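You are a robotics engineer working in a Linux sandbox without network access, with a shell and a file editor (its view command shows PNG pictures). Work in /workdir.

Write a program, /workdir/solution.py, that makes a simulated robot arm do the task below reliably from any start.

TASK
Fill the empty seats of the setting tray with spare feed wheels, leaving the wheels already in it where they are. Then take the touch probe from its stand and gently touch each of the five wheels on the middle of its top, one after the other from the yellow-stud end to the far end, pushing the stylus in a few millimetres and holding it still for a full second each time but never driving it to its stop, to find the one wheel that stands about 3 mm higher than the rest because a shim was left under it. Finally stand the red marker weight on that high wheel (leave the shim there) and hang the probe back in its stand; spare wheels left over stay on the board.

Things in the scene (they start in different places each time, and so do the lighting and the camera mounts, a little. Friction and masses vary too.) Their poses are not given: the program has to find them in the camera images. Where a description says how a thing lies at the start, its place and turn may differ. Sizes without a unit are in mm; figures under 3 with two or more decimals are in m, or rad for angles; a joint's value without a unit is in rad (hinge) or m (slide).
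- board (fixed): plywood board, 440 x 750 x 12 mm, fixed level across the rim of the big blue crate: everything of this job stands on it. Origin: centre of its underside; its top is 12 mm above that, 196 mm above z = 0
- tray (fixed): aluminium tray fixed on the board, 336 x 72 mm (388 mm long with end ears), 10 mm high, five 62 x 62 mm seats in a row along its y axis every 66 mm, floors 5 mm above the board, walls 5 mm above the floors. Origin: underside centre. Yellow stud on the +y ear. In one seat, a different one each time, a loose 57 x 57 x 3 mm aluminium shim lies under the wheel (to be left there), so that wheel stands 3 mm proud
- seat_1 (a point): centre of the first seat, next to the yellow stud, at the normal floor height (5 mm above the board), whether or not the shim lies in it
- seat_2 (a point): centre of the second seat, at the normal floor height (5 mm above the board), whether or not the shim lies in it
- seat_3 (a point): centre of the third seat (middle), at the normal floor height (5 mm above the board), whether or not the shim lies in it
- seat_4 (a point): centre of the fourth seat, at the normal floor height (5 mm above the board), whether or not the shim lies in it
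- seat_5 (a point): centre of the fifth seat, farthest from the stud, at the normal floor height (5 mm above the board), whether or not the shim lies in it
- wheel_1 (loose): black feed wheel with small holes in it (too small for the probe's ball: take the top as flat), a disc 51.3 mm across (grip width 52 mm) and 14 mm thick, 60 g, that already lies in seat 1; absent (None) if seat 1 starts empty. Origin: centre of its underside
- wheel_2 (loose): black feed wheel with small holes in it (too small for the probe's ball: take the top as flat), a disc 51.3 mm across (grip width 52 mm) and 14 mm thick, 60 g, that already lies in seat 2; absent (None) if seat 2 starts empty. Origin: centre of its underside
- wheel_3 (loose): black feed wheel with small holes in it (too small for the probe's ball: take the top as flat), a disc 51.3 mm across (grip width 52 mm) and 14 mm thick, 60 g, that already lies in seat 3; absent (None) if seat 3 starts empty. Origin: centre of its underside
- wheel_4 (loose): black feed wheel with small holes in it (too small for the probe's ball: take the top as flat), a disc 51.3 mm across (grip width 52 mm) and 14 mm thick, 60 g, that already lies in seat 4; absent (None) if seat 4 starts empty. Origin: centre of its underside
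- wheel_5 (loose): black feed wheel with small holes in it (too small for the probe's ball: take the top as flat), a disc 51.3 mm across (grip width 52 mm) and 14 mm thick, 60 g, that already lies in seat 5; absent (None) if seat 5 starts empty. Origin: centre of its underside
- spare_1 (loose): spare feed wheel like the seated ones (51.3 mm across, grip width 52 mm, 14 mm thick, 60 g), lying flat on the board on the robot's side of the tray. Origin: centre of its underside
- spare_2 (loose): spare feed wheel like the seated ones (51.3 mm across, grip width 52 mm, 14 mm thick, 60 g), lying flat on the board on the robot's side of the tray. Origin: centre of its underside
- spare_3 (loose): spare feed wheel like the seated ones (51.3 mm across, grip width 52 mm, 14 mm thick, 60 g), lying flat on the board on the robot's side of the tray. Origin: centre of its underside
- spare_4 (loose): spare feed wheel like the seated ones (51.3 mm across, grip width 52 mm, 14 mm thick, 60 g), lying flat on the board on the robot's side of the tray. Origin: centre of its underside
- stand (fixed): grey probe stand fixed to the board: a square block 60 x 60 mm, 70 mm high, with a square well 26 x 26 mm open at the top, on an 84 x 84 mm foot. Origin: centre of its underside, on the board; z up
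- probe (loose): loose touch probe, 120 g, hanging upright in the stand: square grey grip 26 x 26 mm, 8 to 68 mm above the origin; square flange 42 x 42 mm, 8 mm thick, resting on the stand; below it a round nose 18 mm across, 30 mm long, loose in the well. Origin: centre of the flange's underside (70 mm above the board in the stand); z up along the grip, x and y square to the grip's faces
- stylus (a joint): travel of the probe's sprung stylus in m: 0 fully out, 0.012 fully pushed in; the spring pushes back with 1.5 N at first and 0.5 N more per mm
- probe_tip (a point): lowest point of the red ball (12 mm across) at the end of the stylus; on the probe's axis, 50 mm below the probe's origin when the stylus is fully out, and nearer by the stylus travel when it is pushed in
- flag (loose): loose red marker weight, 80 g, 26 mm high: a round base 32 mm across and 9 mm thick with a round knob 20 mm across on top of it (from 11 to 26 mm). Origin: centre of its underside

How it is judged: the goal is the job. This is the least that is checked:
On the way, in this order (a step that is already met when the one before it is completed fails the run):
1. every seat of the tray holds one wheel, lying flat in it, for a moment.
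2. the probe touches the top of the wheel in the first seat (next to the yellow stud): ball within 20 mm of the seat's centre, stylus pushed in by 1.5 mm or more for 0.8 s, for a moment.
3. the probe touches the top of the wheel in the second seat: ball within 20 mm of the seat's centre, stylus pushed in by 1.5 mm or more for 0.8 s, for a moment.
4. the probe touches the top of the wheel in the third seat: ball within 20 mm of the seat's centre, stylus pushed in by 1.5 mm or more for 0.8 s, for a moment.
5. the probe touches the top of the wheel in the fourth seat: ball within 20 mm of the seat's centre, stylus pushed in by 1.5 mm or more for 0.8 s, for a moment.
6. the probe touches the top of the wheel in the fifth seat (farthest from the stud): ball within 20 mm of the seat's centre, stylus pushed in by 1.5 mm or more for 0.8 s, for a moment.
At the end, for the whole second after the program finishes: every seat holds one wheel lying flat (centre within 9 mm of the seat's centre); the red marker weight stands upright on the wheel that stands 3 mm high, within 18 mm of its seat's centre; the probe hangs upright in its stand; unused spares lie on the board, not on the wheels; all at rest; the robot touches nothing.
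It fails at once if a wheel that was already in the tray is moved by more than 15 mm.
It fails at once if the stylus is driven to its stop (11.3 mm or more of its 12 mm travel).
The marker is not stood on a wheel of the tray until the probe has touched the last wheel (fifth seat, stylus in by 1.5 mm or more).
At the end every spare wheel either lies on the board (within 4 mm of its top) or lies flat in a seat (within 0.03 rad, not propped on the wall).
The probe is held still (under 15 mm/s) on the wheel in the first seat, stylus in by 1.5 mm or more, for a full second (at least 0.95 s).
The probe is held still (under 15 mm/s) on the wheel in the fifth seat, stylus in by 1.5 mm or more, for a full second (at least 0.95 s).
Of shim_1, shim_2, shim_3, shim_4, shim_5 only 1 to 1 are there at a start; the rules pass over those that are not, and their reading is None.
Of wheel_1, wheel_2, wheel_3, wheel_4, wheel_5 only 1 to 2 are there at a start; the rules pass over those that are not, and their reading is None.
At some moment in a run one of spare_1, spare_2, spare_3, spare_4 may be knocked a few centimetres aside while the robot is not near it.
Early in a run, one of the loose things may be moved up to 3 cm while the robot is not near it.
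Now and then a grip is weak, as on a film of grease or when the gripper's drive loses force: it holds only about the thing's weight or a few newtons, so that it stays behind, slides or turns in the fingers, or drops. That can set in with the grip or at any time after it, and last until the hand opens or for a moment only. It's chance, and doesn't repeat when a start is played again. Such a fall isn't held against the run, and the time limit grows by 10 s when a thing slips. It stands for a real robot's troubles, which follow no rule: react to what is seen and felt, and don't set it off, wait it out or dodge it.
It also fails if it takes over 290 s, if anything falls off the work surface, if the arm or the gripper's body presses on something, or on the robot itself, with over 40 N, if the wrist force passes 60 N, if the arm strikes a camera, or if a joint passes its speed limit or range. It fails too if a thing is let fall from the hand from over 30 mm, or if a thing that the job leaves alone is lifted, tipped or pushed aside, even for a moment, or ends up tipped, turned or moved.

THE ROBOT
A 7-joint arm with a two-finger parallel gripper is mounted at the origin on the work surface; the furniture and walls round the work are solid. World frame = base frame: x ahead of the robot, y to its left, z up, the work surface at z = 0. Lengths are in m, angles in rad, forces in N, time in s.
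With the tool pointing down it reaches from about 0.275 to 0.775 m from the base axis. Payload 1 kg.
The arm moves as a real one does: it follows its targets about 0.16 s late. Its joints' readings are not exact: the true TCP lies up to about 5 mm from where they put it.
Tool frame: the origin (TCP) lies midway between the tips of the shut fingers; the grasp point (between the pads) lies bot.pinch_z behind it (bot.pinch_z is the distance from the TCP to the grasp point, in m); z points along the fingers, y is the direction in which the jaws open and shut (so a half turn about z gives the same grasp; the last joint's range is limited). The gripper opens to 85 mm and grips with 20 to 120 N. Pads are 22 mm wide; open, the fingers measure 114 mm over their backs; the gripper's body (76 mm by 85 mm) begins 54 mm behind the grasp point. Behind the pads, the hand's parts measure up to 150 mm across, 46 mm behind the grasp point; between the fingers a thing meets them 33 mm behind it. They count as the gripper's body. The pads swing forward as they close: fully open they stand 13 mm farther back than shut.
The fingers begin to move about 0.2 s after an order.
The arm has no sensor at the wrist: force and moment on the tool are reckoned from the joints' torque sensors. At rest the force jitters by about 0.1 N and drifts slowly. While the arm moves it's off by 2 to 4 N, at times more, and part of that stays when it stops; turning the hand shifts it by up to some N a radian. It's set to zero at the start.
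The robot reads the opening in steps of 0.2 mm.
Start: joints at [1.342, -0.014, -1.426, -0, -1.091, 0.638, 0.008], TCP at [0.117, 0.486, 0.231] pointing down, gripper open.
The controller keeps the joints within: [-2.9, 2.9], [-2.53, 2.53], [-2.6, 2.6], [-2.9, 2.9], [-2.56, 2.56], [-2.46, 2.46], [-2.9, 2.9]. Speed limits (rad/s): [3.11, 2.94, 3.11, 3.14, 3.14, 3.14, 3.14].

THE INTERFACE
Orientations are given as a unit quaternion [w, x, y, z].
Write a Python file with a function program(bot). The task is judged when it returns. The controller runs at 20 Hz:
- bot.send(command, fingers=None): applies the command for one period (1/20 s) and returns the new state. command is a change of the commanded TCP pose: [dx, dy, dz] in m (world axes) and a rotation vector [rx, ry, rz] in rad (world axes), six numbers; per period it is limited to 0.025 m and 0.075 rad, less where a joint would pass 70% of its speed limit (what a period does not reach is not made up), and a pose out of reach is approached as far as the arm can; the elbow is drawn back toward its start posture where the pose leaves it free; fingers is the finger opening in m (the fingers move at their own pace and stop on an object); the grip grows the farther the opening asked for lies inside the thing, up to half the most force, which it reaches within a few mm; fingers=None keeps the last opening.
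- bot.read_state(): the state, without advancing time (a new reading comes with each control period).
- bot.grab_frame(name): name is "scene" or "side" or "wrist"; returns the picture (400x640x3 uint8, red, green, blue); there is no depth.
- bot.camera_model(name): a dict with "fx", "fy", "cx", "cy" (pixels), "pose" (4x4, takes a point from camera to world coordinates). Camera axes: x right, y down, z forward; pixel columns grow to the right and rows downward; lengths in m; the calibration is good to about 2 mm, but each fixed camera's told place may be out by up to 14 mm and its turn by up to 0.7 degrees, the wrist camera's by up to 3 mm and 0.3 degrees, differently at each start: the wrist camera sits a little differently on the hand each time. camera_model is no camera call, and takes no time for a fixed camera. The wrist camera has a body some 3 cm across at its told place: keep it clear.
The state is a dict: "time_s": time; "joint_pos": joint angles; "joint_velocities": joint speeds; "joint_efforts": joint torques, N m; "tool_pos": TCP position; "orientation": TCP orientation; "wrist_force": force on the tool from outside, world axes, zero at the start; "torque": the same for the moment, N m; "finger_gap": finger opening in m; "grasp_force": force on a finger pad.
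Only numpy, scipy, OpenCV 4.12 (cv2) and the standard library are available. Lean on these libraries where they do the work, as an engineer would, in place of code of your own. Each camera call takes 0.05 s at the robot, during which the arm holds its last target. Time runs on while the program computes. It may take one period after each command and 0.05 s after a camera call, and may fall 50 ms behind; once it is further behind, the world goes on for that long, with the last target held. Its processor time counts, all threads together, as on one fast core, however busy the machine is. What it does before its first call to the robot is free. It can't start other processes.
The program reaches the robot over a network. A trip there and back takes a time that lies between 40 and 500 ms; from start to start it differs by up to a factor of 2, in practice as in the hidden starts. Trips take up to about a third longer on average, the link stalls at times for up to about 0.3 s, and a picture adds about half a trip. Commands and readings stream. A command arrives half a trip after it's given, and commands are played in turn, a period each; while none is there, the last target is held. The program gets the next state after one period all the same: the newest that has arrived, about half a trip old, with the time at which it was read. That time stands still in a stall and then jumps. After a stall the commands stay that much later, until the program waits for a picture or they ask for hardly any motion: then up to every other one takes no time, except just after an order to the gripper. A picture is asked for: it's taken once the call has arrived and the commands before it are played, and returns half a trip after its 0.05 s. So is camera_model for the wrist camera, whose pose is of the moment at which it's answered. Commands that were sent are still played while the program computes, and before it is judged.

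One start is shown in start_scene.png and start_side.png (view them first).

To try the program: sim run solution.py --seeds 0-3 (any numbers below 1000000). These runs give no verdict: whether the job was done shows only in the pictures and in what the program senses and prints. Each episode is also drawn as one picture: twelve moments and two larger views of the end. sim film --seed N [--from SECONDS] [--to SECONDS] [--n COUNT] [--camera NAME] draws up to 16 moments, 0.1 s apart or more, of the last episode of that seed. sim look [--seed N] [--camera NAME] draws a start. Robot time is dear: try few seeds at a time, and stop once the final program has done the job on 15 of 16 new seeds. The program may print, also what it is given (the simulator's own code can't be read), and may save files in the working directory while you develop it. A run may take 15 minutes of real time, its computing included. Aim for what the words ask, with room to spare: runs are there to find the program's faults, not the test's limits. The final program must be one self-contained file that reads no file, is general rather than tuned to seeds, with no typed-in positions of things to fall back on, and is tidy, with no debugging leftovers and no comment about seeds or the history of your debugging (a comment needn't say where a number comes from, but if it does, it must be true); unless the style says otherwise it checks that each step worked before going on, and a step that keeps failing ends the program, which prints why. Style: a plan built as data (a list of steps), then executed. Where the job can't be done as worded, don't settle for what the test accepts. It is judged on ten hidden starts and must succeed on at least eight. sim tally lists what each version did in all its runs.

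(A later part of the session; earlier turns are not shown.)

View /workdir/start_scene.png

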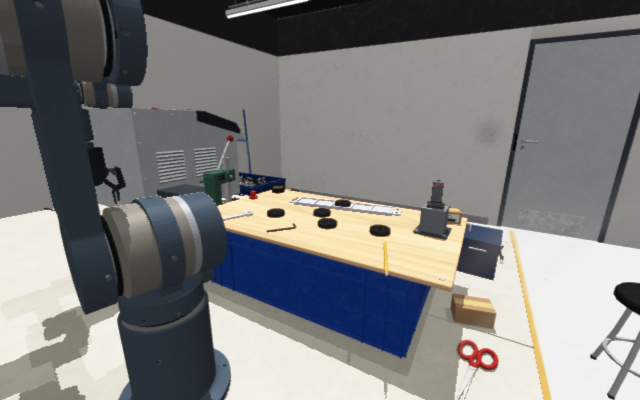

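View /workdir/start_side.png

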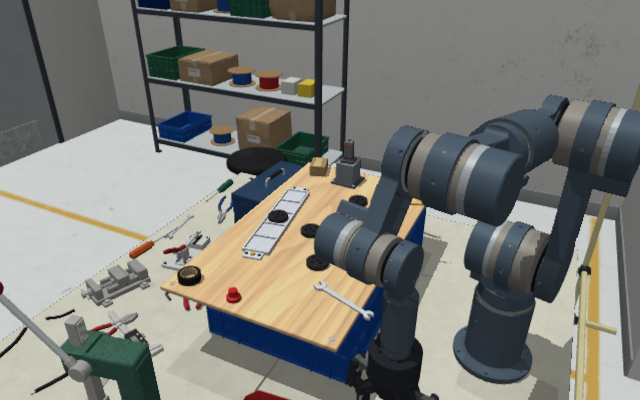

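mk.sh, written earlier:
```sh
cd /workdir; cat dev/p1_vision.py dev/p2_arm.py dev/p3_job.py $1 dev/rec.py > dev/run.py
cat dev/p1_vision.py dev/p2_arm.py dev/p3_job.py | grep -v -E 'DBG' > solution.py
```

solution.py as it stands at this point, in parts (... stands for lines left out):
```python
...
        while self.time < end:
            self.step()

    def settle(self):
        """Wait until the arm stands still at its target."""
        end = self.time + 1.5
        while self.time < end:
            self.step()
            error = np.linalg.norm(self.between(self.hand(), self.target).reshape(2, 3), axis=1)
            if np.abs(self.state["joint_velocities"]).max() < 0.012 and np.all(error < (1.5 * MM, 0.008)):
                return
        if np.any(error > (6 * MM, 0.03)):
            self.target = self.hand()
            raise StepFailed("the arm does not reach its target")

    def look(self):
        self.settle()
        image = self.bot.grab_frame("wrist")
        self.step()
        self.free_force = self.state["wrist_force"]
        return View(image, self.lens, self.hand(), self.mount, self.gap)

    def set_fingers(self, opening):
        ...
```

```bash
cd /workdir; python3 - <<'E'
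s=open('dev/p2_arm.py').read()
a=s.index('    def settle(');b=s.index('    def look(')
s=s[:a]+'''    def settle(self):
        """Wait until the arm stands still at its target, making up motion that it left out."""
        goal = self.target.copy()
        for attempt in range(2):
            if attempt:
                self.move(goal, 0.1)
            end = self.time + 1.5
            while self.time < end:
                self.step()
                error = np.linalg.norm(self.between(self.hand(), goal).reshape(2, 3), axis=1)
                if np.abs(self.state["joint_velocities"]).max() < 0.012 and np.all(error < (1.5 * MM, 0.008)):
                    return
            if np.all(error < (3 * MM, 0.015)):
                return
            self.target = self.hand()
        raise StepFailed("the arm does not reach its target")

'''+s[b:]
open('dev/p2_arm.py','w').write(s)
E
sh dev/mk.sh; wc -l solution.py; awk 'length>120{print FILENAME": "FNR": "length}' solution.py; python3 -m pyflakes solution.py; sed -n 1,420p solution.py
```

```bash
cd /workdir; sed -n 590,1000p solution.py
```

```bash
cd /workdir; sed -n 1000,1400p solution.py
```

```text
1333 solution.py
solution.py: 503: 122
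solution.py: 561: 123
solution.py: 738: 124
"""Fill the setting tray, find the shimmed wheel with the touch probe and mark it.

Everything is measured with the wrist camera, by fitting models of the things to the edges in
its pictures. The probe is gripped with the hand leaning over, so that the camera sees the red
ball beside the flange: that shows both the stylus travel and the height of the wheel under it.
Lengths are in m and angles in rad.
"""
from collections import Counter, namedtuple
from functools import cached_property, partial

import cv2
import numpy as np
from scipy.ndimage import gaussian_filter1d, map_coordinates
from scipy.optimize import least_squares
from scipy.spatial import KDTree
from scipy.spatial.transform import Rotation, Slerp

cv2.setNumThreads(1)

MM = 1e-3
BOARD_TOP = 196 * MM
BOARD_SIZE = (440 * MM, 750 * MM)
WHEEL_WIDTH, WHEEL_HEIGHT = 52 * MM, 14 * MM
GRIP_WIDTH, KNOB_WIDTH, BASE_WIDTH = 26 * MM, 20 * MM, 32 * MM
SEATS, SEAT_PITCH, SEAT_FLOOR, WALL_TOP, SHIM = 5, 66 * MM, 5 * MM, 10 * MM, 3 * MM
STAND_HEIGHT = 70 * MM
TOPPLED_TILT = np.radians(109)    # of the marker's axis when it lies on its side
BALL_RADIUS, TIP_DEPTH = 6 * MM, 50 * MM


class StepFailed(Exception):
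    """A check showed that a step did not work."""


# ---------------------------------------------------------------------------------- geometry

def pose(position=(0, 0, 0), rotvec=(0, 0, 0)):
    matrix = np.eye(4)
    matrix[:3, :3] = Rotation.from_rotvec(rotvec).as_matrix()
    matrix[:3, 3] = position
    return matrix


def upright(x, y, z, yaw=0.0):
    return pose((x, y, z), (0, 0, yaw))


def hand_pose(position, yaw, lean=0.0):
    """Hand pointing down, camera side facing `yaw`, its body leaning to that side by `lean`."""
    return upright(*position, yaw) @ pose(rotvec=(0, lean, 0)) @ pose(rotvec=(np.pi, 0, 0))


def raised(matrix, height):
    return pose((0, 0, height)) @ matrix


def apply(matrix, points):
    return np.asarray(points) @ matrix[:3, :3].T + matrix[:3, 3]


def blend(start, goal, share):
    """Hand pose part of the way to goal; it turns by way of yaw 0, as the last joint's range demands."""
    yaws = np.array([yaw_of(start), yaw_of(goal)])
    rest = Rotation.from_euler("z", -yaws) * Rotation.from_matrix([start[:3, :3], goal[:3, :3]])
    position = start[:3, 3] + share * (goal - start)[:3, 3]
    return upright(*position, np.interp(share, (0, 1), yaws)) @ pose(rotvec=Slerp((0, 1), rest)(share).as_rotvec())


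def apart(first, second):
    """Horizontal distance between two poses."""
    return np.linalg.norm(first[:2, 3] - second[:2, 3])


def yaw_of(matrix):
    return np.arctan2(matrix[1, 0], matrix[0, 0])


def wrap(angle, period=2 * np.pi):
    return (angle + period / 2) % period - period / 2


class Prism:
    """Convex upright prism with points sampled along its edges; sizes are given in mm."""

    def __init__(self, corners, bottom, top):
        corners, bottom, top = np.asarray(corners) * MM, bottom * MM, top * MM
        n = len(corners)
        sides = np.roll(corners, -1, 0) - corners
        outward = np.c_[sides[:, 1], -sides[:, 0], np.zeros(n)]
        outward /= np.linalg.norm(outward, axis=1)[:, None]
        self.normals = np.vstack([outward, (0, 0, -1), (0, 0, 1)])
        self.offsets = np.r_[np.sum(outward[:, :2] * corners, 1), -bottom, top]
        self.vertices = np.vstack([np.c_[corners, np.full(n, z)] for z in (bottom, top)])
        points, tangents, faces = [], [], []
        for i in range(n):
            j = (i + 1) % n
            for a, b, pair in ((i, j, (i, n)), (n + i, n + j, (i, n + 1)), (j, n + j, (i, j))):
                span = self.vertices[b] - self.vertices[a]
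                length = np.linalg.norm(span)
                count = max(1, round(length / (3 * MM)))
                for share in (np.arange(count) + 0.5) / count:
                    points.append(self.vertices[a] + share * span)
                    tangents.append(span / length)
                    faces.append(pair)
        self.points, self.tangents, self.faces = map(np.array, (points, tangents, faces))

    def meets(self, eye, points):
        """Whether the line of sight from eye through each point meets the prism."""
        slope = (points - eye) @ self.normals.T
        slope[np.abs(slope) < 1e-12] = 1e-12
        crossing = (self.offsets - self.normals @ eye) / slope
        enter = np.where(slope < 0, crossing, -np.inf).max(1)
        leave = np.where(slope > 0, crossing, np.inf).min(1)
        return enter < leave


def box(width, length, bottom, top):
    corners = np.array([(1, -1), (1, 1), (-1, 1), (-1, -1)]) * (width / 2, length / 2)
    return Prism(corners, bottom, top)


def cylinder(diameter, bottom, top):
    angles = np.linspace(0, 2 * np.pi, 48, endpoint=False)
    return Prism(diameter / 2 * np.c_[np.cos(angles), np.sin(angles)], bottom, top)


# The things as they show in pictures: the rims of wheel and marker are rounded.
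WHEEL = [cylinder(55.3, 2.6, 11.4)]
MARKER = [cylinder(31.5, 2, 9), cylinder(20, 9, 26)]
TRAY = [box(72, 336, 0, 10), box(52, 388, 0, 5)]
STAND = [box(84, 84, 0, 6), box(60, 60, 6, 70)]
PROBE = [box(42, 42, 0, 8), box(26, 26, 8, 68)]


def outline(body, eye):
    """Points, tangents and outward directions of a body's outline seen from eye, in its own frame."""
    found = []
    for prism in body:
        keep = (prism.normals @ eye > prism.offsets)[prism.faces].sum(1) == 1
        points, outward = prism.points[keep], prism.normals[prism.faces[keep]].sum(1)
        free = np.ones(len(points), bool)
        for other in body:
            if other is not prism:
                free &= ~other.meets(eye, points + 0.3 * MM * outward)
        found.append(np.hstack([points, prism.tangents[keep], outward])[free])
    return np.hsplit(np.vstack(found), 3)


def edge_table(rows):
    """Edges from rows of point (mm), tangent and outward direction."""
    return np.hsplit(np.array(rows) * np.repeat([MM, 1, 1], 3), 3)


# ------------------------------------------------------------------------------------ vision

class View:
    """A wrist picture, the camera's pose for it, and the features that edges are sought in."""

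    def __init__(self, image, lens, hand, mount, gap):
        self.rgb = image.astype(np.float32)
        self.lens, self.hand, self.gap = lens, hand, gap
        self.camera = hand @ mount
        self.eye = self.camera[:3, 3]
        self.to_pixels = lens @ np.linalg.inv(self.camera)[:3]

    def project(self, points):
        uvw = np.asarray(points) @ self.to_pixels[:, :3].T + self.to_pixels[:, 3]
        return uvw[..., :2] / np.maximum(uvw[..., 2:], 10 * MM)

    def sample(self, feature, pixels, outside=0.0):
        return map_coordinates(feature, [pixels[..., 1], pixels[..., 0]], order=1, cval=outside)

    def cover(self, body, placed, margin):
        """Mask of the pixels that a body covers, grown by `margin` pixels."""
        mask = np.zeros(self.rgb.shape[:2], np.uint8)
        for prism in body:
            hull = cv2.convexHull(self.project(apply(placed, prism.vertices)).round().astype(np.int32))
            cv2.fillConvexPoly(mask, hull, 1)
            cv2.polylines(mask, [hull], True, 1, 2 * margin + 1)
        return mask > 0

    @cached_property
    def clear(self):
        """1 where the hand is not in the way, else 0."""
        mask = np.ones(self.rgb.shape[:2], np.float32)
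        half = self.gap / 2 / MM
        tip = -pad_setback(self.gap) / MM
        for side in (-1, 1):
            finger = [(x, side * y, tip + z) for x, y, z in
                      ((12, half - 1, 1), (12, half + 10, 1), (-12, half - 1, 1), (-12, half - 1, -38),
                       (15, half + 17, -22), (15, half + 17, -45))]
            links = [(x, side * y, z) for x, y, z in
                     ((20, half + 2, -48), (20, 85, -48), (-20, half - 12, -48), (-20, 5, -75), (20, 85, -75))]
            for part in (finger, links):
                pixels = self.project(apply(self.hand, np.array(part) * MM))
                cv2.fillConvexPoly(mask, cv2.convexHull(pixels.round().astype(np.int32)), 0)
        mask[-30:] = 0
        return mask

    @cached_property
    def light(self):
        return self.rgb @ np.full(3, 1 / 3, np.float32)

    @cached_property
    def log_light(self):
        return 50 * np.log(self.light + 8)

    @cached_property
    def yellow(self):
        return self.rgb @ np.array([0.5, 0.5, -1], np.float32)

    @cached_property
    def wood(self):
        """Yellowness in percent of the brightness, which a shadow leaves as it is."""
        return 100 * self.yellow / (self.light + 15)

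    @cached_property
    def pale(self):
        """The opposite of redness."""
        return self.rgb @ np.array([-1, 1.5, -0.5], np.float32)

    @cached_property
    def not_red(self):
        """Below zero on red and orange things, lit or shaded; zero on wood and on everything grey."""
        return np.clip(cv2.blur(self.pale + 0.1 * self.rgb[..., 0], (3, 3)) + 5, -25, 0)


def pad_setback(gap):
    """How far the finger tips stand behind the TCP at this opening."""
    return np.interp(gap, np.array([0, 20, 32, 52, 70, 85.5]) * MM, np.array([0, 0.4, 1.3, 3.9, 7.9, 13]) * MM)


def find_edges(view, feature, pixels, normals, reach):
    """Offset along each normal of the best rising edge within `reach` pixels, and its strength."""
    steps = np.arange(-reach - 2, reach + 2.01, 0.5)
    line = pixels[:, None] + steps[:, None] * normals[:, None]
    slope = 2 * gaussian_filter1d(view.sample(feature, line), 1.2, axis=1, order=1, mode="nearest")
    left, middle, right = slope[:, :-2], slope[:, 1:-1], slope[:, 2:]
    steps = steps[1:-1]
    peaks = np.where((middle >= left) & (middle > right) & (np.abs(steps) <= reach), middle, 0)
    rows, best = np.arange(len(line)), np.argmax(peaks * (1 - 0.5 * (steps / (reach + 1)) ** 2), 1)
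    a, b, c = left[rows, best], middle[rows, best], right[rows, best]
    return steps[best] + 0.25 * np.clip((a - c) / np.minimum(a - 2 * b + c, -1e-6), -1, 1), peaks[rows, best]


def edge_pixels(view, placed, points, tangents, outward):
    """Where model edges fall in the picture, and their outward normals there."""
    pixels = view.project(apply(placed, points))
    along = view.project(apply(placed, points + 0.1 * MM * tangents)) - pixels
    normals = np.c_[along[:, 1], -along[:, 0]] / (np.linalg.norm(along, axis=1)[:, None] + 1e-12)
    out = view.project(apply(placed, points + 0.1 * MM * outward)) - pixels
    return pixels, normals * np.where(np.sum(normals * out, 1) < 0, -1, 1)[:, None]


def match_edges(view, placed, edges, feature, reach, avoid_hand):
    """Model points that found an edge, where they found it, their normals, and how many looked."""
    points, tangents, outward = edges(apply(np.linalg.inv(placed), view.eye))
    pixels, normals = edge_pixels(view, placed, points, tangents, outward)
    area = view.clear if avoid_hand else np.ones_like(view.light)
    seen = np.all([view.sample(area, pixels + k * normals) > 0.99 for k in (-reach - 2, reach + 2)], 0)
    offset, strength = find_edges(view, getattr(view, feature), pixels, normals, reach)
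    good = seen & (strength > 1.5)
    return points[good], (pixels + offset[:, None] * normals)[good], normals[good], seen.sum()


def fit(views, parts, place, start, spread, avoid_hand=True):
    """Fit the parameters of place(parameters, view) so that a model's edges meet the pictures'.

    Each part of the model is (edges, passes): edges(eye) gives its edges, and passes lists
    (feature, reach in pixels) from coarse to fine, the feature rising outwards across the edge.
    `spread` is each parameter's scale; 0 holds it at `start`. Returns the parameters and the share
    of the edge points in sight that found an edge where the model has one.
    """
    start, spread = np.asarray(start, float), np.asarray(spread, float)
    scaled = np.zeros(len(start))
    for searches in zip(*(passes for _, passes in parts)):
        matches = [(view, *match_edges(view, place(start + scaled * spread, view), edges, *search, avoid_hand))
                   for view in views for (edges, _), search in zip(parts, searches)]
        if sum(len(match[1]) for match in matches) < 12:
            return start, 0.0

        def misfit(trial):
            return np.concatenate(
                [np.sum((view.project(apply(place(start + trial * spread, view), points)) - target) * normals, 1)
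                 for view, points, target, normals, _ in matches] + [0.5 * trial])

        result = least_squares(misfit, scaled, loss="cauchy", f_scale=0.25 * searches[0][1],
                               max_nfev=20, ftol=1e-4, x_scale="jac")
        scaled = result.x
    found = np.sum(np.abs(result.fun[:-len(start)]) < 1.0)
    return start + scaled * spread, found / sum(match[-1] for match in matches)


def fit_upright(views, body, guess, passes, height_spread=0.0):
    """Pose of an upright body near `guess`, and the share of its outline that was found."""
    found, share = fit(views, [(partial(outline, body), passes)], lambda p, _: upright(*p),
                       [*guess[:3, 3], yaw_of(guess)], [10 * MM, 10 * MM, height_spread, 0.1])
    return upright(*found), share


ON_WOOD = [("wood", 8), ("wood", 4), ("yellow", 2), ("yellow", 1.5)]
DARK = [("log_light", 6), ("log_light", 3), ("light", 2), ("light", 1.5)]
RED = [("not_red", 14), ("not_red", 8), ("not_red", 4), ("pale", 2), ("pale", 1.5)]


class Grid:
    """A grid of cells over the arm's reach, onto which pictures are laid as seen from above."""

    CELL = 2 * MM
    ORIGIN = np.array([0.2, -0.46])
    SHAPE = (300, 460)

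    @classmethod
    def lay(cls, view, feature, height, hidden=None):
        """The feature at `height` over the board; NaN where it is not in sight."""
        cells = np.array([[0, cls.CELL, cls.ORIGIN[0]], [cls.CELL, 0, cls.ORIGIN[1]],
                          [0, 0, BOARD_TOP + height], [0, 0, 1]])
        seen = view.clear > 0 if hidden is None else (view.clear > 0) & ~hidden
        return cv2.warpPerspective(np.where(seen, feature, np.float32(np.nan)), view.to_pixels @ cells, cls.SHAPE[::-1],
                                   flags=cv2.INTER_LINEAR | cv2.WARP_INVERSE_MAP, borderValue=np.nan)

    @classmethod
    def position(cls, row, column):
        return cls.ORIGIN + cls.CELL * np.stack([row, column], -1)

    @classmethod
    def inside(cls, placed, size):
        """Mask of the cells within a rectangle."""
        corners = apply(placed, box(size[0] / MM, size[1] / MM, 0, 1).vertices[:4])
        cells = ((corners[:, :2] - cls.ORIGIN) / cls.CELL).round().astype(np.int32)
        return cv2.fillConvexPoly(np.zeros(cls.SHAPE, np.uint8), cells[:, ::-1].copy(), 1) > 0

    @classmethod
    def best_rectangle(cls, filled, size, yaws):
        """Pose of the rectangle that is most filled and has the least filled surround."""
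        inner = tuple(int(side / cls.CELL) // 2 * 2 + 1 for side in size[::-1])
        outer = (inner[0] + 10, inner[1] + 10)
        best = (-np.inf, None)
        for yaw in yaws:
            turn = cv2.getRotationMatrix2D((cls.SHAPE[1] / 2, cls.SHAPE[0] / 2), -np.degrees(yaw), 1)
            turned = cv2.warpAffine(filled, turn, cls.SHAPE[::-1])
            within, total = (cv2.boxFilter(turned, -1, k, normalize=False, borderType=cv2.BORDER_CONSTANT)
                             for k in (inner, outer))
            score = within / np.prod(inner) - 0.5 * (total - within) / (np.prod(outer) - np.prod(inner))
            _, top, _, cell = cv2.minMaxLoc(score)
            if top > best[0]:
                column, row = cv2.invertAffineTransform(turn) @ (*cell, 1)
                best = (top, upright(*cls.position(row, column), BOARD_TOP, yaw))
        return best[1]


def wood_map(views):
    """1 where some view shows bare wood, 0 where none does."""
    maps = [Grid.lay(view, view.wood, 3 * MM) for view in views]
    most = np.nan_to_num(np.fmax.reduce(maps))
    level = np.percentile(most[most != 0], 75)
    return np.clip((most / level - 0.55) / 0.2, 0, 1).astype(np.float32)


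def find_fixtures(views):
    """Poses of board, tray and stand, and the places (x, y) where something else covers the board."""
    wood = wood_map(views)
    board = Grid.best_rectangle(wood, BOARD_SIZE, np.radians(np.arange(-10, 11, 2)))
    things = (1 - wood) * Grid.inside(board, np.subtract(BOARD_SIZE, 8 * MM))
    things = cv2.morphologyEx(things, cv2.MORPH_CLOSE, np.ones((7, 7), np.uint8))
    tray = Grid.best_rectangle(things, (72 * MM, 360 * MM), np.radians(np.arange(-90, 90, 4)))
    tray = Grid.best_rectangle(things, (64 * MM, 388 * MM), yaw_of(tray) + np.radians(np.arange(-3, 4)))
    tray, tray_share = fit_upright(views, TRAY, tray, ON_WOOD[:1] + ON_WOOD, 3 * MM)
    ends = apply(tray, [(0, side * 181 * MM, 8 * MM) for side in (1, -1)])
    studs = np.max([view.sample(view.wood * view.clear, view.project(ends)) for view in views], 0)
    if studs[1] > studs[0]:
        tray = tray @ upright(0, 0, 0, np.pi)
    things *= ~Grid.inside(tray, (80 * MM, 396 * MM))
    stand = Grid.best_rectangle(things, (84 * MM, 84 * MM), np.radians(np.arange(-45, 45, 5)))
    stand[2, 3] = tray[2, 3]
    stand, stand_share = fit_upright(views, STAND, stand, ON_WOOD[:1] + ON_WOOD)
    if tray_share < 0.5 or stand_share < 0.3:
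        raise StepFailed("cannot make out the tray and the stand")
    things *= ~Grid.inside(stand, (96 * MM, 96 * MM))
    return board, tray, stand, Grid.position(*np.nonzero(things > 0.8))


def stand_cover(view, stand):
    return view.cover(STAND, stand, 3) | view.cover(PROBE, raised(stand, STAND_HEIGHT), 6)


def fit_wheel(view, guess, height_spread=0.0):
    """Pose of the dark disc of a wheel's size near `guess`, or None if there is none."""
    reach = round(11 * MM * view.lens[0, 0] / np.linalg.norm(view.eye - guess[:3, 3]))
    wheel, _ = fit_upright([view], WHEEL, guess, [("log_light", reach)] * 2)
    wheel, share = fit_upright([view], WHEEL, wheel, DARK, height_spread)
    return wheel if share > 0.45 and ring_light(view, wheel, 33) - ring_light(view, wheel, 22) > 10 else None


def ring_light(view, wheel, *radii):
    """Median brightness on circles (radii in mm) about the middle of a wheel's top."""
    ring = np.vstack([cylinder(2 * radius, 13, 14).vertices[48:] for radius in radii])
    pixels = view.project(apply(wheel, ring))
    seen = view.sample(view.clear, pixels) > 0.99
    return np.median(view.sample(view.log_light, pixels[seen])) if seen.mean() > 0.4 else np.nan


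def is_solid(view, wheel):
    """A wheel is dark between its holes as well as at its rim, which tells it from a ring."""
    hub, rim, outside = (ring_light(view, wheel, *radii) for radii in ((6, 8, 12), (22,), (33,)))
    return hub - rim < 0.3 * (outside - rim)


def find_wheels(views, board, stand, height):
    """Poses of the wheels in sight on the board; they lie at `height`, unless that does not fit."""
    angles = np.linspace(0, 2 * np.pi, 16, endpoint=False)
    ring = np.c_[np.cos(angles), np.sin(angles)] / Grid.CELL
    score = np.zeros(Grid.SHAPE, np.float32)
    for view in views:
        level = Grid.lay(view, cv2.blur(view.log_light, (2, 2)), 11 * MM, stand_cover(view, stand))
        outer, inner = (np.array([np.roll(level, -step, (0, 1)) for step in np.round(ring * radius).astype(int)])
                        for radius in (31 * MM, 23 * MM))
        contrast = np.nan_to_num(outer - inner)
        cells = (contrast > 5).sum(0) >= 11
        score[cells] = np.maximum(score[cells], np.sort(contrast[:, cells], 0)[:8].mean(0))
```

```text
                           [3 * MM], [10 * MM], avoid_hand=False)
    return travel if share > 0.5 else None


# --------------------------------------------------------------------------------------- arm

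PERIOD = 0.05
OPEN = 85 * MM
FORCE_LIMIT = 20


class Arm:
    """Smooth moves to absolute poses, gripping, and pictures with their camera pose."""

    def __init__(self, bot):
        self.bot = bot
        self.state = bot.read_state()
        self.target = self.hand()
        self.held_gap = None
        self.free_force = self.state["wrist_force"]    # the force read when nothing is pressed
        model = bot.camera_model("wrist")
        self.lens = np.array([[model["fx"], 0, model["cx"]], [0, model["fy"], model["cy"]], [0, 0, 1]])
        self.mount = np.linalg.inv(self.target) @ model["pose"]

    def hand(self):
        turn = Rotation.from_quat(self.state["orientation"], scalar_first=True)
        return pose(self.state["tool_pos"], turn.as_rotvec())

    @property
    def time(self):
        return self.state["time_s"]

    @property
    def gap(self):
        return self.state["finger_gap"]

    def step(self, change=(0,) * 6, fingers=None):
        """One control period; fails if the fingers close in on a held thing's place."""
        change = np.asarray(change, float)
        self.state = self.bot.send(change, fingers)
        self.target[:3, :3] = Rotation.from_rotvec(change[3:]).as_matrix() @ self.target[:3, :3]
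        self.target[:3, 3] += change[:3]
        if self.held_gap is not None and self.gap < self.held_gap - 4 * MM:
            self.held_gap = None
            raise StepFailed("it fell out of the fingers")

    @staticmethod
    def between(start, goal):
        turn = Rotation.from_matrix(goal[:3, :3] @ start[:3, :3].T)
        return np.r_[goal[:3, 3] - start[:3, 3], turn.as_rotvec()]

    def move(self, goal, speed=0.4, fingers=None):
        """Move in a straight line with `speed` as the peak speed; back off if something resists."""
        start = self.target.copy()
        way = (goal - start)[:3, 3]
        distance = np.linalg.norm(way)
        angle = 2 * np.linalg.norm(self.between(start, blend(start, goal, 0.5))[3:])
        duration = max(1.5 * distance / speed, 1.5 * angle / 1.3, np.sqrt(6 * distance / 1.2), 0.15)
        for share in np.linspace(0, 1, int(np.ceil(duration / PERIOD)) + 1)[1:]:
            self.step(self.between(self.target, blend(start, goal, share * share * (3 - 2 * share))), fingers)
            if (self.free_force - self.state["wrist_force"]) @ way > FORCE_LIMIT * distance:
                self.move(pose(-6 * MM * way / distance) @ self.hand())
                self.wait(0.8)
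                raise StepFailed("the hand met something in its way")

    def feel_down(self, height):
        """Lower the TCP to `height`, or until it meets something; returns whether it did.

        The target is kept only a little below the measured position, which bounds the force
        however late the readings come.
        """
        self.settle()
        force, end = self.state["wrist_force"][2], self.time + 8
        while self.time < end and self.state["tool_pos"][2] > height + 1.3 * MM:
            if self.state["wrist_force"][2] - force > 7:
                self.move(raised(self.target, self.state["tool_pos"][2] - self.target[2, 3]))
                return True
            lowest = max(height, self.state["tool_pos"][2] - 3.5 * MM)
            self.step((0, 0, np.clip(lowest - self.target[2, 3], -0.8 * MM, 0), 0, 0, 0))
            if self.target[2, 3] < height + 0.01 * MM:
                end = min(end, self.time + 0.8)
        return False

    def wait(self, seconds):
        end = self.time + seconds
        while self.time < end:
            self.step()

    def settle(self):
        """Wait until the arm stands still at its target, making up motion that it left out."""
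        goal = self.target.copy()
        for attempt in range(2):
            if attempt:
                self.move(goal, 0.1)
            end = self.time + 1.5
            while self.time < end:
                self.step()
                error = np.linalg.norm(self.between(self.hand(), goal).reshape(2, 3), axis=1)
                if np.abs(self.state["joint_velocities"]).max() < 0.012 and np.all(error < (1.5 * MM, 0.008)):
                    return
            if np.all(error < (3 * MM, 0.015)):
                return
            self.target = self.hand()
        raise StepFailed("the arm does not reach its target")

    def look(self):
        self.settle()
        image = self.bot.grab_frame("wrist")
        self.step()
        self.free_force = self.state["wrist_force"]
        return View(image, self.lens, self.hand(), self.mount, self.gap)

    def set_fingers(self, opening):
        """Order an opening and wait until the fingers have got there or stopped on something."""
        self.held_gap = None
        start, first, still = self.time, self.gap, []
        while self.time < start + 2.5:
            self.step(fingers=opening)
            if not still or self.time > still[-1][0]:
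                still = [(t, gap) for t, gap in still if abs(gap - self.gap) < 0.3 * MM] + [(self.time, self.gap)]
            stopped = self.time - still[0][0] > 0.19 and abs(self.gap - first) > 1 * MM
            if stopped or abs(self.gap - opening) < 1 * MM:
                return


# --------------------------------------------------------------------------------- clearance

def hand_clearance(hand, opening, points):
    """Least distance from the points to the fingers, links, body and camera of the hand."""
    if len(points) == 0:
        return np.inf
    half, tip = opening / 2 / MM, -pad_setback(opening) / MM
    parts = np.array([((-11, -1, -25), (11, half + 9, tip)), ((-14, -1, -65), (14, half + 15, tip - 18)),
                      ((-20, -1, -105), (20, 75, -60)), ((-45, -1, -300), (45, 45, -72)),
                      ((0, -1, -200), (90, 28, -122))]) * MM
    local = apply(np.linalg.inv(hand), points)
    local[:, 1] = np.abs(local[:, 1])
    beyond = np.maximum(parts[:, None, 0] - local, local - parts[:, None, 1])
    return (np.linalg.norm(np.maximum(beyond, 0), axis=2) + np.minimum(beyond.max(2), 0)).min()


def surface(body, placed):
    return apply(placed, np.vstack([prism.points[::2] for prism in body]))


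# --------------------------------------------------------------------------------------- job

LOOK_DOWN = np.radians(-15.5)    # lean of the hand at which the camera looks straight down
SURVEY_POSES = [hand_pose((x, y, 0.54), 0, LOOK_DOWN) for x, y in ((0.45, 0.27), (0.43, 0.08), (0.43, -0.11), (0.45, -0.3))]
HOVER = 55 * MM           # TCP over the board when looking at a thing from near by
CARRY = 36 * MM           # TCP over the board when travelling low
WHEEL_TIPS = 5.5 * MM     # finger tips above a gripped wheel's underside
MARKER_TIPS = 15 * MM     # and above the gripped marker's
SQUEEZE = 14 * MM         # how far inside a thing the fingers are sent
PROBE_LEAN = np.radians(30)
RESCUE_LEAN = np.radians(60)
PROBE_GRIP = 46 * MM      # grasp point above the probe's origin
PRESS = 4.7 * MM          # stylus travel aimed for
LYING_BALL, LYING_PITCH = 27 * MM, np.radians(-7.6)    # of the probe resting on flange and cap
MAX_WRIST_TURN = np.radians(130)
YAWS = np.radians(np.arange(-125, 126, 10))


class Job:
    """What is known of the scene, and the steps of the job."""

    def __init__(self, bot):
        self.arm = Arm(bot)
        self.pivot = np.array([0, 0, -bot.pinch_z])
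        self.board = self.tray = self.stand = self.marker = self.clutter = None
        self.wheels = []                  # poses of the wheels that are in no seat
        self.seated = [None] * SEATS      # poses of the wheels in the seats
        self.left_alone = None            # the seats that were filled at the start
        self.heights = [None] * SEATS     # the wheels' tops, as the probe found them
        self.high_seat = None
        self.probe = None                 # the probe's pose in the hand while it is held
        self.picked_at = None             # the hand's pose when it gripped a wheel or the marker
        self.lost_at = None               # the hand's pose when a step last failed with a thing in it
        self.probe_out = False            # the probe was not last seen in its stand
        self.hand_free = True
        self.surveyed = self.tray_checked = self.marked = self.result_checked = False

    def forget(self):
        """After a failure the hand is to be freed, and the scene and any unfinished probing redone."""
        self.lost_at = None if self.picked_at is None else self.arm.hand()
        self.hand_free = self.surveyed = self.tray_checked = False
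        if self.high_seat is None:
            self.heights = [None] * SEATS

    def free_hand(self):
        """Put back whatever the hand still holds."""
        arm = self.arm
        if arm.held_gap is not None and self.probe is not None:
            self.hang_probe()
        elif arm.held_gap is not None:
            self.travel(raised(self.picked_at, 20 * MM), 0.2)
            self.set_down(self.picked_at, arm.gap + 18 * MM)
        else:
            arm.set_fingers(min(arm.gap + 24 * MM, OPEN))
        self.probe = self.picked_at = None
        self.rise(0.1)
        self.hand_free = True

    # ---- the scene

    @property
    def level(self):
        """Height of the board's top as the arm reads it."""
        return self.tray[2, 3]

    @property
    def outward(self):
        """The direction across the tray, away from the robot."""
        return np.sign(self.tray[0, 0]) * self.tray[:3, 0]

    def seat(self, index):
        return self.tray @ pose((0, (SEATS // 2 - index) * SEAT_PITCH, SEAT_FLOOR))

    def off_seat(self, wheel, index):
        return np.abs(apply(np.linalg.inv(self.seat(index)), wheel[:3, 3])[:2]).max()

    def on_tray(self, placed, margin=23 * MM):
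        local = apply(np.linalg.inv(self.tray), placed[:3, 3])
        return np.all(np.abs(local[:2]) < np.array([36, 186]) * MM + margin)

    def wheel_in_seat(self, view, index, tolerance):
        wheel = fit_wheel(view, raised(self.seat(index), SHIM / 2))
        return wheel if wheel is not None and self.off_seat(wheel, index) < tolerance else None

    def unseated(self, wheels):
        return [wheel for wheel in wheels
                if all(other is None or apart(wheel, other) > 15 * MM for other in self.seated)]

    def stand_points(self):
        return np.vstack([surface(STAND, self.stand), surface(PROBE, raised(self.stand, STAND_HEIGHT))])

    def low_points(self, but=None):
        """Points on the tray, the clutter, the marker and the wheels, leaving out the thing at `but`."""
        things = [(WHEEL, wheel) for wheel in self.wheels + self.seated if wheel is not None] + [(MARKER, self.marker)]
        points = [surface(body, placed) for body, placed in things if but is None or apart(placed, but) > 20 * MM]
        clutter = np.c_[self.clutter, np.full(len(self.clutter), self.level + 12 * MM)]
        return np.vstack([*points, surface(TRAY, self.tray), clutter])

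    def look_from(self, viewpoints):
        self.rise(0.2, OPEN)
        views = []
        for viewpoint in viewpoints:
            self.arm.move(viewpoint)
            views.append(self.arm.look())
        return views

    def survey(self):
        """Find the things on the board from high above, then measure the tray from nearer by."""
        arm, first = self.arm, self.left_alone is None
        views = self.look_from(SURVEY_POSES)
        if first:
            arm.mount = calibrate_mount(views, arm.mount, arm.gap)
            views = [View(view.rgb, view.lens, view.hand, arm.mount, view.gap) for view in views]
            self.board, self.tray, self.stand, self.clutter = find_fixtures(views)
        self.wheels = find_wheels(views, self.board, self.stand, self.level)
        self.marker = find_marker(views, self.board, self.stand, self.level)
        if self.marker is None:
            raise StepFailed("the red marker is not in sight")
        if first:
            for thing in [self.marker] + self.wheels:
                self.clutter = self.clutter[np.linalg.norm(self.clutter - thing[:2, 3], axis=1) > 36 * MM]
            self.seated = [next((w for w in self.wheels if self.off_seat(w, i) < 12 * MM), None) for i in range(SEATS)]
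        self.measure_tray()
        if first:
            self.left_alone = [i for i in range(SEATS) if self.seated[i] is not None]
        self.surveyed = True

    def measure_tray(self):
        """Look at the whole tray, to fix its pose and see which seats are filled."""
        self.travel(hand_pose(apply(self.tray, (-20 * MM, 0, 0.17)), wrap(yaw_of(self.tray), np.pi)))
        view = self.arm.look()
        tray, share = fit_upright([view], TRAY, self.tray, ON_WOOD, 3 * MM)
        if share < 0.5 or np.linalg.norm(tray[:3, 3] - self.tray[:3, 3]) > 12 * MM:
            raise StepFailed("cannot make out the tray from near by")
        self.tray = tray
        for index, known in enumerate(self.seated):
            # A wheel that lay flat may be knocked up to the wall; one that fell there might rest on it.
            wheel = self.wheel_in_seat(view, index, 4.5 * MM if known is None else 8 * MM)
            if wheel is not None or not (self.left_alone is None or index in self.left_alone):
                self.seated[index] = wheel
        self.wheels = self.unseated(self.wheels)
        return view

    def update_loose(self, view):
        """Replace what was known of the loose wheels and the marker by what this view shows of them."""
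        def in_sight(wheel):
            return view.sample(view.clear, view.project(surface(WHEEL, wheel))).mean() > 0.95

        marker = find_marker([view], self.board, self.stand, self.level)
        if marker is not None and apart(marker, self.marker) > 10 * MM:
            self.marker = marker
        seen = self.unseated(find_wheels([view], self.board, self.stand, self.level))
        self.wheels = seen + [wheel for wheel in self.wheels
                              if not in_sight(wheel) and all(apart(wheel, other) > 35 * MM for other in seen)]
        return seen

    # ---- getting about

    def rise(self, height, fingers=None):
        """Go straight up until the TCP is at least `height` over the board."""
        lift = max(0, BOARD_TOP + height - self.arm.target[2, 3])
        self.arm.move(raised(self.arm.target, lift), fingers=fingers)

    def travel(self, goal, speed=0.4, fingers=None):
        """Go to `goal` as low over the board as the things on it and the probe in its stand allow."""
        start, obstacles = self.arm.target.copy(), self.stand_points()
        for height in self.level + np.arange(CARRY + self.marked * 26 * MM, 0.2, 25 * MM):
            first, last = (raised(end, max(0, height - end[2, 3])) for end in (start, goal))
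            path = (blend(first, last, share) for share in np.linspace(0, 1, 25))
            room = min(hand_clearance(end, OPEN, obstacles) for end in (first, last)) - 2 * MM
            if all(hand_clearance(hand, OPEN, obstacles) > np.clip(room, 6 * MM, 20 * MM) for hand in path):
                break
        for waypoint in (first, last, goal):
            if not np.allclose(waypoint, self.arm.target, atol=0.2 * MM):
                self.arm.move(waypoint, speed, fingers)

    def choose_yaw(self, position, opening, yaws, wish, low=np.zeros((0, 3))):
        """The yaw nearest `wish` among those that leave the hand room at `position` and above it."""
        tall = self.stand_points()
        low = low[np.linalg.norm(low[:, :2] - position[:2], axis=1) < 0.1]

        def room(yaw):
            hand = hand_pose(position, yaw)
            return min(hand_clearance(hand, opening, low), hand_clearance(hand, opening, tall) - 4 * MM,
                       hand_clearance(raised(hand, HOVER), OPEN, tall) - 4 * MM)

        best = max(yaws, key=lambda yaw: min(room(yaw), 10 * MM) - 1 * MM * abs(yaw - wish))
        return best

    def grip_yaw(self, position, opening, wish):
        """Yaw for gripping a round thing at `position` without touching its neighbours."""
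        return self.choose_yaw(position, opening, YAWS, wish, self.low_points(but=pose(position)))

    def tray_yaw(self, position, wish):
        """Yaw over the tray, with the jaws as nearly across it as the stand leaves room for."""
        across = wrap(yaw_of(self.tray), np.pi) + np.radians([-90, 90])
        yaws = [yaw for yaw in (across[:, None] + np.radians([-30, -15, 0, 15, 30])).ravel() if abs(yaw) < YAWS[-1]]
        return self.choose_yaw(position, 70 * MM, yaws, across[np.argmin(np.abs(across - wish))])

    def grasp(self, width):
        """Close on a thing of the given width, and check that it is firmly held.

        The pads swing forward as they squeeze, so the hand rises a little while the grip builds up.
        """
        arm, grip = self.arm, self.arm.target.copy()
        for _ in range(3):
            arm.settle()
            arm.set_fingers(width - 1.5 * MM)
            held_at = arm.hand()
            arm.move(raised(grip, 4 * MM))
            arm.step(fingers=width - SQUEEZE)
            end = arm.time + 1.2
            while arm.time < end and arm.state["grasp_force"] < 45:
                arm.step()
            if abs(arm.gap - width) > 6 * MM:
                raise StepFailed(f"the fingers closed to {arm.gap / MM:.0f} mm on a thing of {width / MM:.0f} mm")
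            if arm.state["grasp_force"] > 30:
                arm.held_gap = arm.gap
                return held_at
            print(f"weak grip of {arm.state['grasp_force']:.0f} N, gripping again")
            arm.move(raised(grip, 1.5 * MM), 0.03)
            arm.set_fingers(width + 16 * MM)
            arm.move(grip, 0.03)
        raise StepFailed("the grip stays weak")

    def pick(self, grip, width, opening):
        self.arm.move(raised(grip, 28 * MM), 0.2, opening)
        self.arm.move(grip, 0.06)
        self.grasp(width)
        self.picked_at = grip
        self.arm.move(raised(grip, CARRY), 0.15)

    def set_down(self, release, opening):
        """Lower the held thing by feel, as it may have slid in the fingers, and let go."""
        self.arm.move(raised(release, 13 * MM), 0.1)
        self.arm.feel_down(release[2, 3])
        self.arm.set_fingers(opening)
        self.picked_at = None

    def put_on_tray(self, release, opening):
        """Carry the held thing in from the robot's side of the tray, set it down and look at it."""
        arm = self.arm
        above = raised(release, max(16 * MM, self.level + CARRY - release[2, 3]))
        self.travel(pose(-60 * MM * self.outward) @ above, 0.3)
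        self.travel(above, 0.2)
        self.set_down(release, opening)
        arm.move(raised(release, HOVER), 0.2)
        return arm.look()

    # ---- the wheels

    def fill_seat(self, index):
        seat = self.seat(index)
        yaw = self.tray_yaw(seat[:3, 3], yaw_of(self.arm.target))
        in_hand = self.pick_wheel(seat, yaw)
        # Any empty seat may hold the shim, so the wheel is let go at the shim's height.
        view = self.put_on_tray(hand_pose(seat[:3, 3] + (0, 0, SHIM + in_hand), yaw), WHEEL_WIDTH + 12 * MM)
        self.seated[index] = self.wheel_in_seat(view, index, 4.5 * MM)
        if self.seated[index] is None:
            raise StepFailed("the wheel does not lie within the seat's walls")
        self.tray_checked = False

    def pick_wheel(self, seat, wish):
        """Lift a wheel, a strayed or dropped one first; returns the TCP's height over its underside."""
        opening = WHEEL_WIDTH + 18 * MM
        if not self.wheels:
```

```text
        if not self.wheels:
            raise StepFailed("no spare wheel in sight")
        near, self.lost_at = seat if self.lost_at is None else self.lost_at, None
        wheel = min(self.wheels, key=lambda w: (not self.on_tray(w), (w - self.tray)[:3, 3] @ self.outward > 0,
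                                                apart(w, near)))

        def yaw_at(wheel, wish):
            position = np.r_[wheel[:2, 3], self.level + 2 * MM]
            return self.tray_yaw(position, wish) if self.on_tray(wheel) else self.grip_yaw(position, opening, wish)

        for _ in range(3):
            expected, yaw = wheel, yaw_at(wheel, wish)
            self.travel(hand_pose((*wheel[:2, 3], self.level + HOVER), yaw), fingers=OPEN)
            view = self.arm.look()
            wheel = min(self.update_loose(view), key=partial(apart, expected), default=None)
            if wheel is None:
                raise StepFailed("the wheel is no longer there")
            if apart(wheel, expected) < 12 * MM:
                break
        else:
            raise StepFailed("the wheel does not stay where it was seen")
        measured = fit_wheel(view, wheel, 10 * MM)
        if measured is not None and measured[2, 3] > self.level + 3.5 * MM:
            wheel = measured
        wheel = raised(wheel, max(0, self.level - wheel[2, 3]))
        tips = wheel[2, 3] + WHEEL_TIPS
        if self.on_tray(wheel):
            tips = max(tips, self.level + WALL_TOP + 2 * MM)
        grip = hand_pose((*wheel[:2, 3], tips - pad_setback(WHEEL_WIDTH)), yaw_at(wheel, yaw))
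        self.wheels = [other for other in self.wheels if apart(other, wheel) > 20 * MM]
        self.pick(grip, WHEEL_WIDTH, opening)
        return grip[2, 3] - wheel[2, 3]

    def check_tray(self):
        """See that every seat has its wheel."""
        view = self.measure_tray()
        if any(wheel is None for wheel in self.seated):
            raise StepFailed("a seat has no wheel lying in it")
        self.tray_checked = True
        return view

    # ---- the probe

    def hand_at_probe(self, probe):
        return hand_pose(apply(probe, (0, 0, PROBE_GRIP)), yaw_of(probe), PROBE_LEAN) @ pose(-self.pivot)

    def hand_for_tip(self, tip, yaw):
        """Hand pose that holds the probe upright with its outstretched tip at `tip`."""
        return upright(*np.add(tip, (0, 0, TIP_DEPTH)), yaw) @ np.linalg.inv(self.probe)

    def side_yaw(self):
        """Yaw at which the hand leans from the stand towards the middle of the board."""
        return np.copysign(np.pi / 2, self.board[1, 3] - self.stand[1, 3])

    def take_probe(self):
        arm = self.arm
        self.travel(hand_pose(self.stand[:3, 3] + (-45 * MM, 0, 0.18), 0), fingers=OPEN)
        stand, share = fit_upright([arm.look()], STAND, self.stand, ON_WOOD, 3 * MM)
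        if share < 0.5:
            raise StepFailed("cannot make out the stand from near by")
        facing = self.side_yaw() + wrap(yaw_of(stand) - self.side_yaw(), np.pi / 2)
        self.stand = upright(*stand[:2, 3], (stand[2, 3] + self.level) / 2, facing)
        arm.move(self.hand_at_probe(self.hanging_probe(self.look_at_stand())), 0.1)
        view = arm.look()
        # The arm's readings err differently when it leans, so the stand is measured in this posture too.
        stand, share = fit_upright([view], STAND, self.stand, ON_WOOD[:1] + ON_WOOD)
        if share > 0.5 and np.linalg.norm((stand - self.stand)[:3, 3]) < 6 * MM:
            self.stand = stand
        probe = self.hanging_probe(view)
        arm.move(self.hand_at_probe(probe), 0.05)
        self.probe = np.linalg.inv(self.grasp(GRIP_WIDTH)) @ probe
        self.probe_out = True
        arm.move(raised(arm.target, TIP_DEPTH + 6 * MM), 0.08)
        self.measure_probe(arm.look())

    def look_at_stand(self):
        self.arm.move(raised(self.hand_at_probe(raised(self.stand, STAND_HEIGHT)), 50 * MM), 0.3, OPEN)
        return self.arm.look()

    def hanging_probe(self, view):
        probe = fit_hanging_probe(view, raised(self.stand, STAND_HEIGHT))
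        self.probe_out = probe is None or apart(probe, self.stand) > 8 * MM
        if self.probe_out:
            raise StepFailed("the probe does not hang in its stand")
        return probe

    def measure_probe(self, view):
        probe = fit_held_probe(view, self.probe, self.pivot)
        if probe is None:
            raise StepFailed("cannot make out the probe in the hand")
        self.probe = probe

    def touch(self, index):
        """Press the probe on a wheel for over a second, and read the height of its top."""
        arm, yaw, centre = self.arm, self.side_yaw(), self.seated[index][:2, 3]
        normal_top = self.level + SEAT_FLOOR + WHEEL_HEIGHT

        def hover():
            return self.hand_for_tip((*centre, normal_top + 12 * MM), yaw)

        if arm.target[2, 3] > hover()[2, 3] + 20 * MM:
            arm.move(raised(hover(), arm.target[2, 3] - hover()[2, 3]), 0.3)
            self.measure_probe(arm.look())
        arm.move(hover(), 0.15)
        view = arm.look()
        wheel = fit_wheel(view, raised(self.seat(index), SHIM / 2), 3 * MM)
        if wheel is not None and self.off_seat(wheel, index) > 11 * MM:
            raise StepFailed("the wheel has left its seat")
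        if wheel is not None and apart(wheel, self.seated[index]) > 4 * MM:
            centre = wheel[:2, 3]
            arm.move(hover(), 0.05)
        if np.abs(body_marks(view, self.probe)).max() > 1.0:
            self.measure_probe(view)
        marks, out = body_marks(view, self.probe), stylus_travel(view, self.probe)
        if out is None or abs(out) > 1 * MM:
            raise StepFailed("the ball is not in sight")
        lowest = min((height for height in self.heights if height is not None), default=normal_top)
        tip = min(lowest, normal_top + 1 * MM) + SHIM / 2 - PRESS
        for _ in range(4):
            arm.move(self.hand_for_tip((*centre, tip), yaw), 0.025)
            travel, top = self.read_probe(marks, out)
            if PRESS - 1 * MM < travel < PRESS + 2 * MM:
                break
            tip += np.clip(travel - PRESS + 0.5 * MM, -3.5 * MM, 4 * MM)
        else:
            raise StepFailed("the stylus does not go in")
        arm.wait(1.1)
        travel, top = self.read_probe(marks, out)
        if travel < 2 * MM:
            raise StepFailed("the stylus did not stay in")
        self.heights[index] = top
        print(f"wheel {index + 1}: top {(top - self.level) / MM:.1f} mm over the board, stylus in {travel / MM:.1f} mm")
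        arm.move(hover(), 0.1)

    def read_probe(self, marks, out):
        """Stylus travel and the height of the ball's tip, given the readings with the stylus out."""
        view = self.arm.look()
        travel = stylus_travel(view, self.probe)
        if travel is None or np.abs(body_marks(view, self.probe) - marks).max() > 1.0:
            raise StepFailed("the probe moved in the fingers")
        return travel - out, apply(view.hand @ self.probe, (0, 0, travel - out - TIP_DEPTH))[2]

    def find_high_wheel(self):
        """Pick the wheel whose shim best explains the heights, allowing for a slight slope."""
        heights = np.array(self.heights) - self.level
        model = np.vstack([np.c_[np.ones(SEATS), np.linspace(-1, 1, SEATS)], (0, 0.3)])
        misfits = [np.sqrt(np.linalg.lstsq(model, np.r_[heights - SHIM * shim, 0])[1][0]) for shim in np.eye(SEATS)]
        best, second = np.argsort(misfits)[:2]
        if misfits[second] - misfits[best] < 0.5 * MM:
            raise StepFailed("no one wheel stands out")
        self.high_seat = best
        print(f"wheel {best + 1} stands high")

    def hang_probe(self):
        arm = self.arm

        def at(height):
            return self.hand_for_tip(self.stand[:3, 3] + (0, 0, STAND_HEIGHT + height), yaw_of(self.stand))

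        self.rise(at(14 * MM)[2, 3] - BOARD_TOP)
        self.measure_probe(arm.look())
        self.rise(at(14 * MM)[2, 3] - BOARD_TOP)
        arm.move(at(14 * MM), 0.3)
        self.measure_probe(arm.look())
        arm.move(at(6 * MM), 0.05)
        arm.move(at(-16 * MM), 0.04)
        if arm.feel_down(at(-25 * MM)[2, 3]):
            raise StepFailed("the probe's nose caught on the rim of the well")
        arm.move(at(8 * MM - TIP_DEPTH), 0.04)
        arm.feel_down(at(-TIP_DEPTH)[2, 3])
        arm.set_fingers(GRIP_WIDTH + 30 * MM)
        self.probe = self.picked_at = None
        arm.move(raised(arm.target, 50 * MM), 0.15, OPEN)
        self.hanging_probe(arm.look())
        self.rise(0.19)

    # ---- the fallen probe

    def rescue_probe(self):
        """Pick the fallen probe up from the board and hang it in its stand, unless it fell into that."""
        patches = red_patches(self.look_from(SURVEY_POSES), self.board, self.stand, LYING_BALL)
        balls = [centre for area, centre in patches if 50 * MM ** 2 < area < 500 * MM ** 2]
        probe = next((found for found in map(self.fallen_probe, balls[:2]) if found is not None), None)
        if probe is None:
            self.hanging_probe(self.look_at_stand())
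            return
        heading = np.arctan2(-probe[1, 2], -probe[0, 2])
        if abs(heading - np.arctan2(probe[1, 3], probe[0, 3])) > MAX_WRIST_TURN or abs(heading) > MAX_WRIST_TURN:
            probe = self.fallen_probe(self.turn_probe(probe))
            if probe is None:
                raise StepFailed("cannot make out the probe after turning it")
        self.probe = self.lift_lying_probe(probe, hand_pose((10 * MM, 0, PROBE_GRIP), 0, RESCUE_LEAN), 0.16)
        self.measure_probe(self.arm.look())
        self.arm.move(self.hand_for_tip(self.stand[:3, 3] + (0, 0, STAND_HEIGHT + 20 * MM), yaw_of(self.stand)), 0.2)
        self.hang_probe()

    def fallen_probe(self, ball):
        spots = [(max(ball[0] - 85 * MM, 0.3), ball[1] + side * 70 * MM, self.level + 0.23) for side in (-1, 1)]
        probe = fit_fallen_probe(self.look_from([hand_pose(spot, 0, LOOK_DOWN) for spot in spots]), ball)
        return probe

    def lift_lying_probe(self, probe, grasp_point, height):
        """Lift the probe with the grasp point posed as given in its frame; returns its pose in the hand."""
        arm, grip = self.arm, probe @ grasp_point @ pose(-self.pivot)
        arm.move(raised(grip, 0.18), 0.3)
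        arm.move(raised(grip, 22 * MM), 0.15, GRIP_WIDTH + 24 * MM)
        arm.feel_down(grip[2, 3])
        in_hand = np.linalg.inv(self.grasp(GRIP_WIDTH)) @ probe
        self.picked_at = grip
        arm.move(raised(arm.target, height), 0.15)
        return in_hand

    def turn_probe(self, probe):
        """Lay the probe on a clear part of the board, within the wrist's range; returns its ball's place."""
        spots = apply(self.board, [(x, y, 0) for x in np.linspace(-0.1, 0.1, 11) for y in np.linspace(-0.2, 0.2, 21)])
        things = np.vstack([self.low_points(), self.stand_points()])
        room = KDTree(things[:, :2]).query(spots[:, :2])[0]
        spot = spots[np.argmax(np.minimum(room, 85 * MM) - 0.05 * np.abs(spots[:, 1] - self.board[1, 3]))]
        heading = -0.8 * self.side_yaw()
        ball = np.r_[spot[:2] + 50 * MM * np.array([np.cos(heading), np.sin(heading)]), self.level + LYING_BALL]
        in_hand = self.lift_lying_probe(probe, hand_pose((8 * MM, 0, PROBE_GRIP), np.pi, -np.pi / 2), 50 * MM)
        release = lying_probe(ball, heading, LYING_PITCH) @ np.linalg.inv(in_hand)
        self.travel(raised(release, 50 * MM), 0.2)
        self.set_down(release, GRIP_WIDTH + 24 * MM)
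        return ball[:2]

    # ---- the marker

    def marker_in(self, view, height):
        """Rough pose of the marker in a view, and its exact pose if it stands upright (else None)."""
        rough = find_marker([view], self.board, self.stand, height)
        if rough is None:
            raise StepFailed("the red marker is not in sight")
        for height_spread in (0, 5 * MM):
            marker, share = fit_upright([view], MARKER, rough, RED, height_spread)
            if share > 0.65:
                return rough, marker
        return rough, None

    def place_marker(self):
        opening = KNOB_WIDTH + 26 * MM
        yaw = self.tray_yaw(self.seat(self.high_seat)[:3, 3] + (0, 0, 30 * MM), yaw_of(self.arm.target))
        for _ in range(3):
            base = self.level + (SEAT_FLOOR + WHEEL_HEIGHT if self.on_tray(self.marker, 0) else 0)
            look_yaw = self.grip_yaw(np.r_[self.marker[:2, 3], base + MARKER_TIPS], opening, yaw / 3)
            self.travel(hand_pose((*self.marker[:2, 3], base + HOVER + 15 * MM), look_yaw), fingers=OPEN)
            view = self.arm.look()
            self.update_loose(view)
            self.marker, standing = self.marker_in(view, base)
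            if standing is not None:
                break
            toppled = fit_toppled_marker(view, self.marker)
            if toppled is not None:
                self.right_marker(toppled)
        else:
            raise StepFailed("the marker does not stand upright")
        position = np.r_[standing[:2, 3], max(standing[2, 3], self.level) + MARKER_TIPS]
        self.pick(hand_pose(position, self.grip_yaw(position, opening, look_yaw)), KNOB_WIDTH, opening)
        top = (*self.seated[self.high_seat][:2, 3], self.heights[self.high_seat] + MARKER_TIPS + 1 * MM)
        self.check_marker(self.put_on_tray(hand_pose(top, yaw), opening))

    def right_marker(self, toppled):
        """Grip the toppled marker by its base and tip it so far up that it settles on the base."""
        print("the marker lies on its side, standing it up")
        arm, opening = self.arm, BASE_WIDTH + 22 * MM
        heading, centre = np.arctan2(toppled[1, 2], toppled[0, 2]), apply(toppled, (0, 0, 5 * MM))
        yaw = wrap(heading, np.pi)
        lean = np.copysign(np.radians(38), np.cos(heading - yaw))
        grip, release = (hand_pose(centre, yaw, angle) @ pose((0, 0, 4 * MM)) for angle in (lean, -lean))
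        self.rise(0.1)
        arm.move(raised(grip, 50 * MM), 0.2, opening)
        arm.move(raised(grip, 18 * MM), 0.1)
        arm.feel_down(grip[2, 3])
        self.grasp(BASE_WIDTH)
        self.picked_at = grip
        arm.move(raised(grip, 20 * MM), 0.1)
        arm.move(raised(release, 20 * MM))
        self.set_down(raised(release, -3 * MM), opening)
        arm.move(raised(release, 70 * MM), 0.15)

    def check_marker(self, view):
        self.marker, standing = self.marker_in(view, self.heights[self.high_seat])
        self.marked = standing is not None and apart(standing, self.seat(self.high_seat)) < 13 * MM
        if not self.marked:
            raise StepFailed("the marker does not stand on the middle of the high wheel")

    def check_result(self):
        view = self.check_tray()
        self.check_marker(view)
        if any(self.on_tray(wheel) for wheel in self.update_loose(view)):
            raise StepFailed("a spare wheel lies on the tray")
        self.result_checked = True


# -------------------------------------------------------------------------------------- plan

Step = namedtuple("Step", "name action is_done")
MAX_FAILURES = 4


def build_plan(job):
    """The job as a list of steps, each with the test of whether it is done."""
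    return [
        Step("free the hand", job.free_hand, lambda: job.hand_free),
        Step("recover the probe", job.rescue_probe, lambda: job.probe is not None or not job.probe_out),
        Step("survey the board", job.survey, lambda: job.surveyed),
        *(Step(f"fill seat {i + 1}", partial(job.fill_seat, i), lambda i=i: job.seated[i] is not None)
          for i in range(SEATS)),
        Step("check the tray", job.check_tray, lambda: job.tray_checked),
        Step("take the probe", job.take_probe, lambda: job.probe is not None or None not in job.heights),
        *(Step(f"touch wheel {i + 1}", partial(job.touch, i), lambda i=i: job.heights[i] is not None)
          for i in range(SEATS)),
        Step("find the high wheel", job.find_high_wheel, lambda: job.high_seat is not None),
        Step("hang the probe back", job.hang_probe, lambda: job.probe is None),
        Step("mark the high wheel", job.place_marker, lambda: job.marked),
        Step("check the result", job.check_result, lambda: job.result_checked),
    ]


def program(bot):
    """Always do the first step of the plan that is not done, until none is left."""
    job = Job(bot)
    plan, failures = build_plan(job), Counter()
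    while step := next((step for step in plan if not step.is_done()), None):
        try:
            step.action()
        except StepFailed as failure:
            failures[step.name] += 1
            print(f"{step.name}: {failure} (at {job.arm.time:.0f} s)")
            if failures[step.name] == MAX_FAILURES:
                print(f"stopping: failed {MAX_FAILURES} times to {step.name}")
                return
            job.forget()
    print(f"done at {job.arm.time:.0f} s")
```

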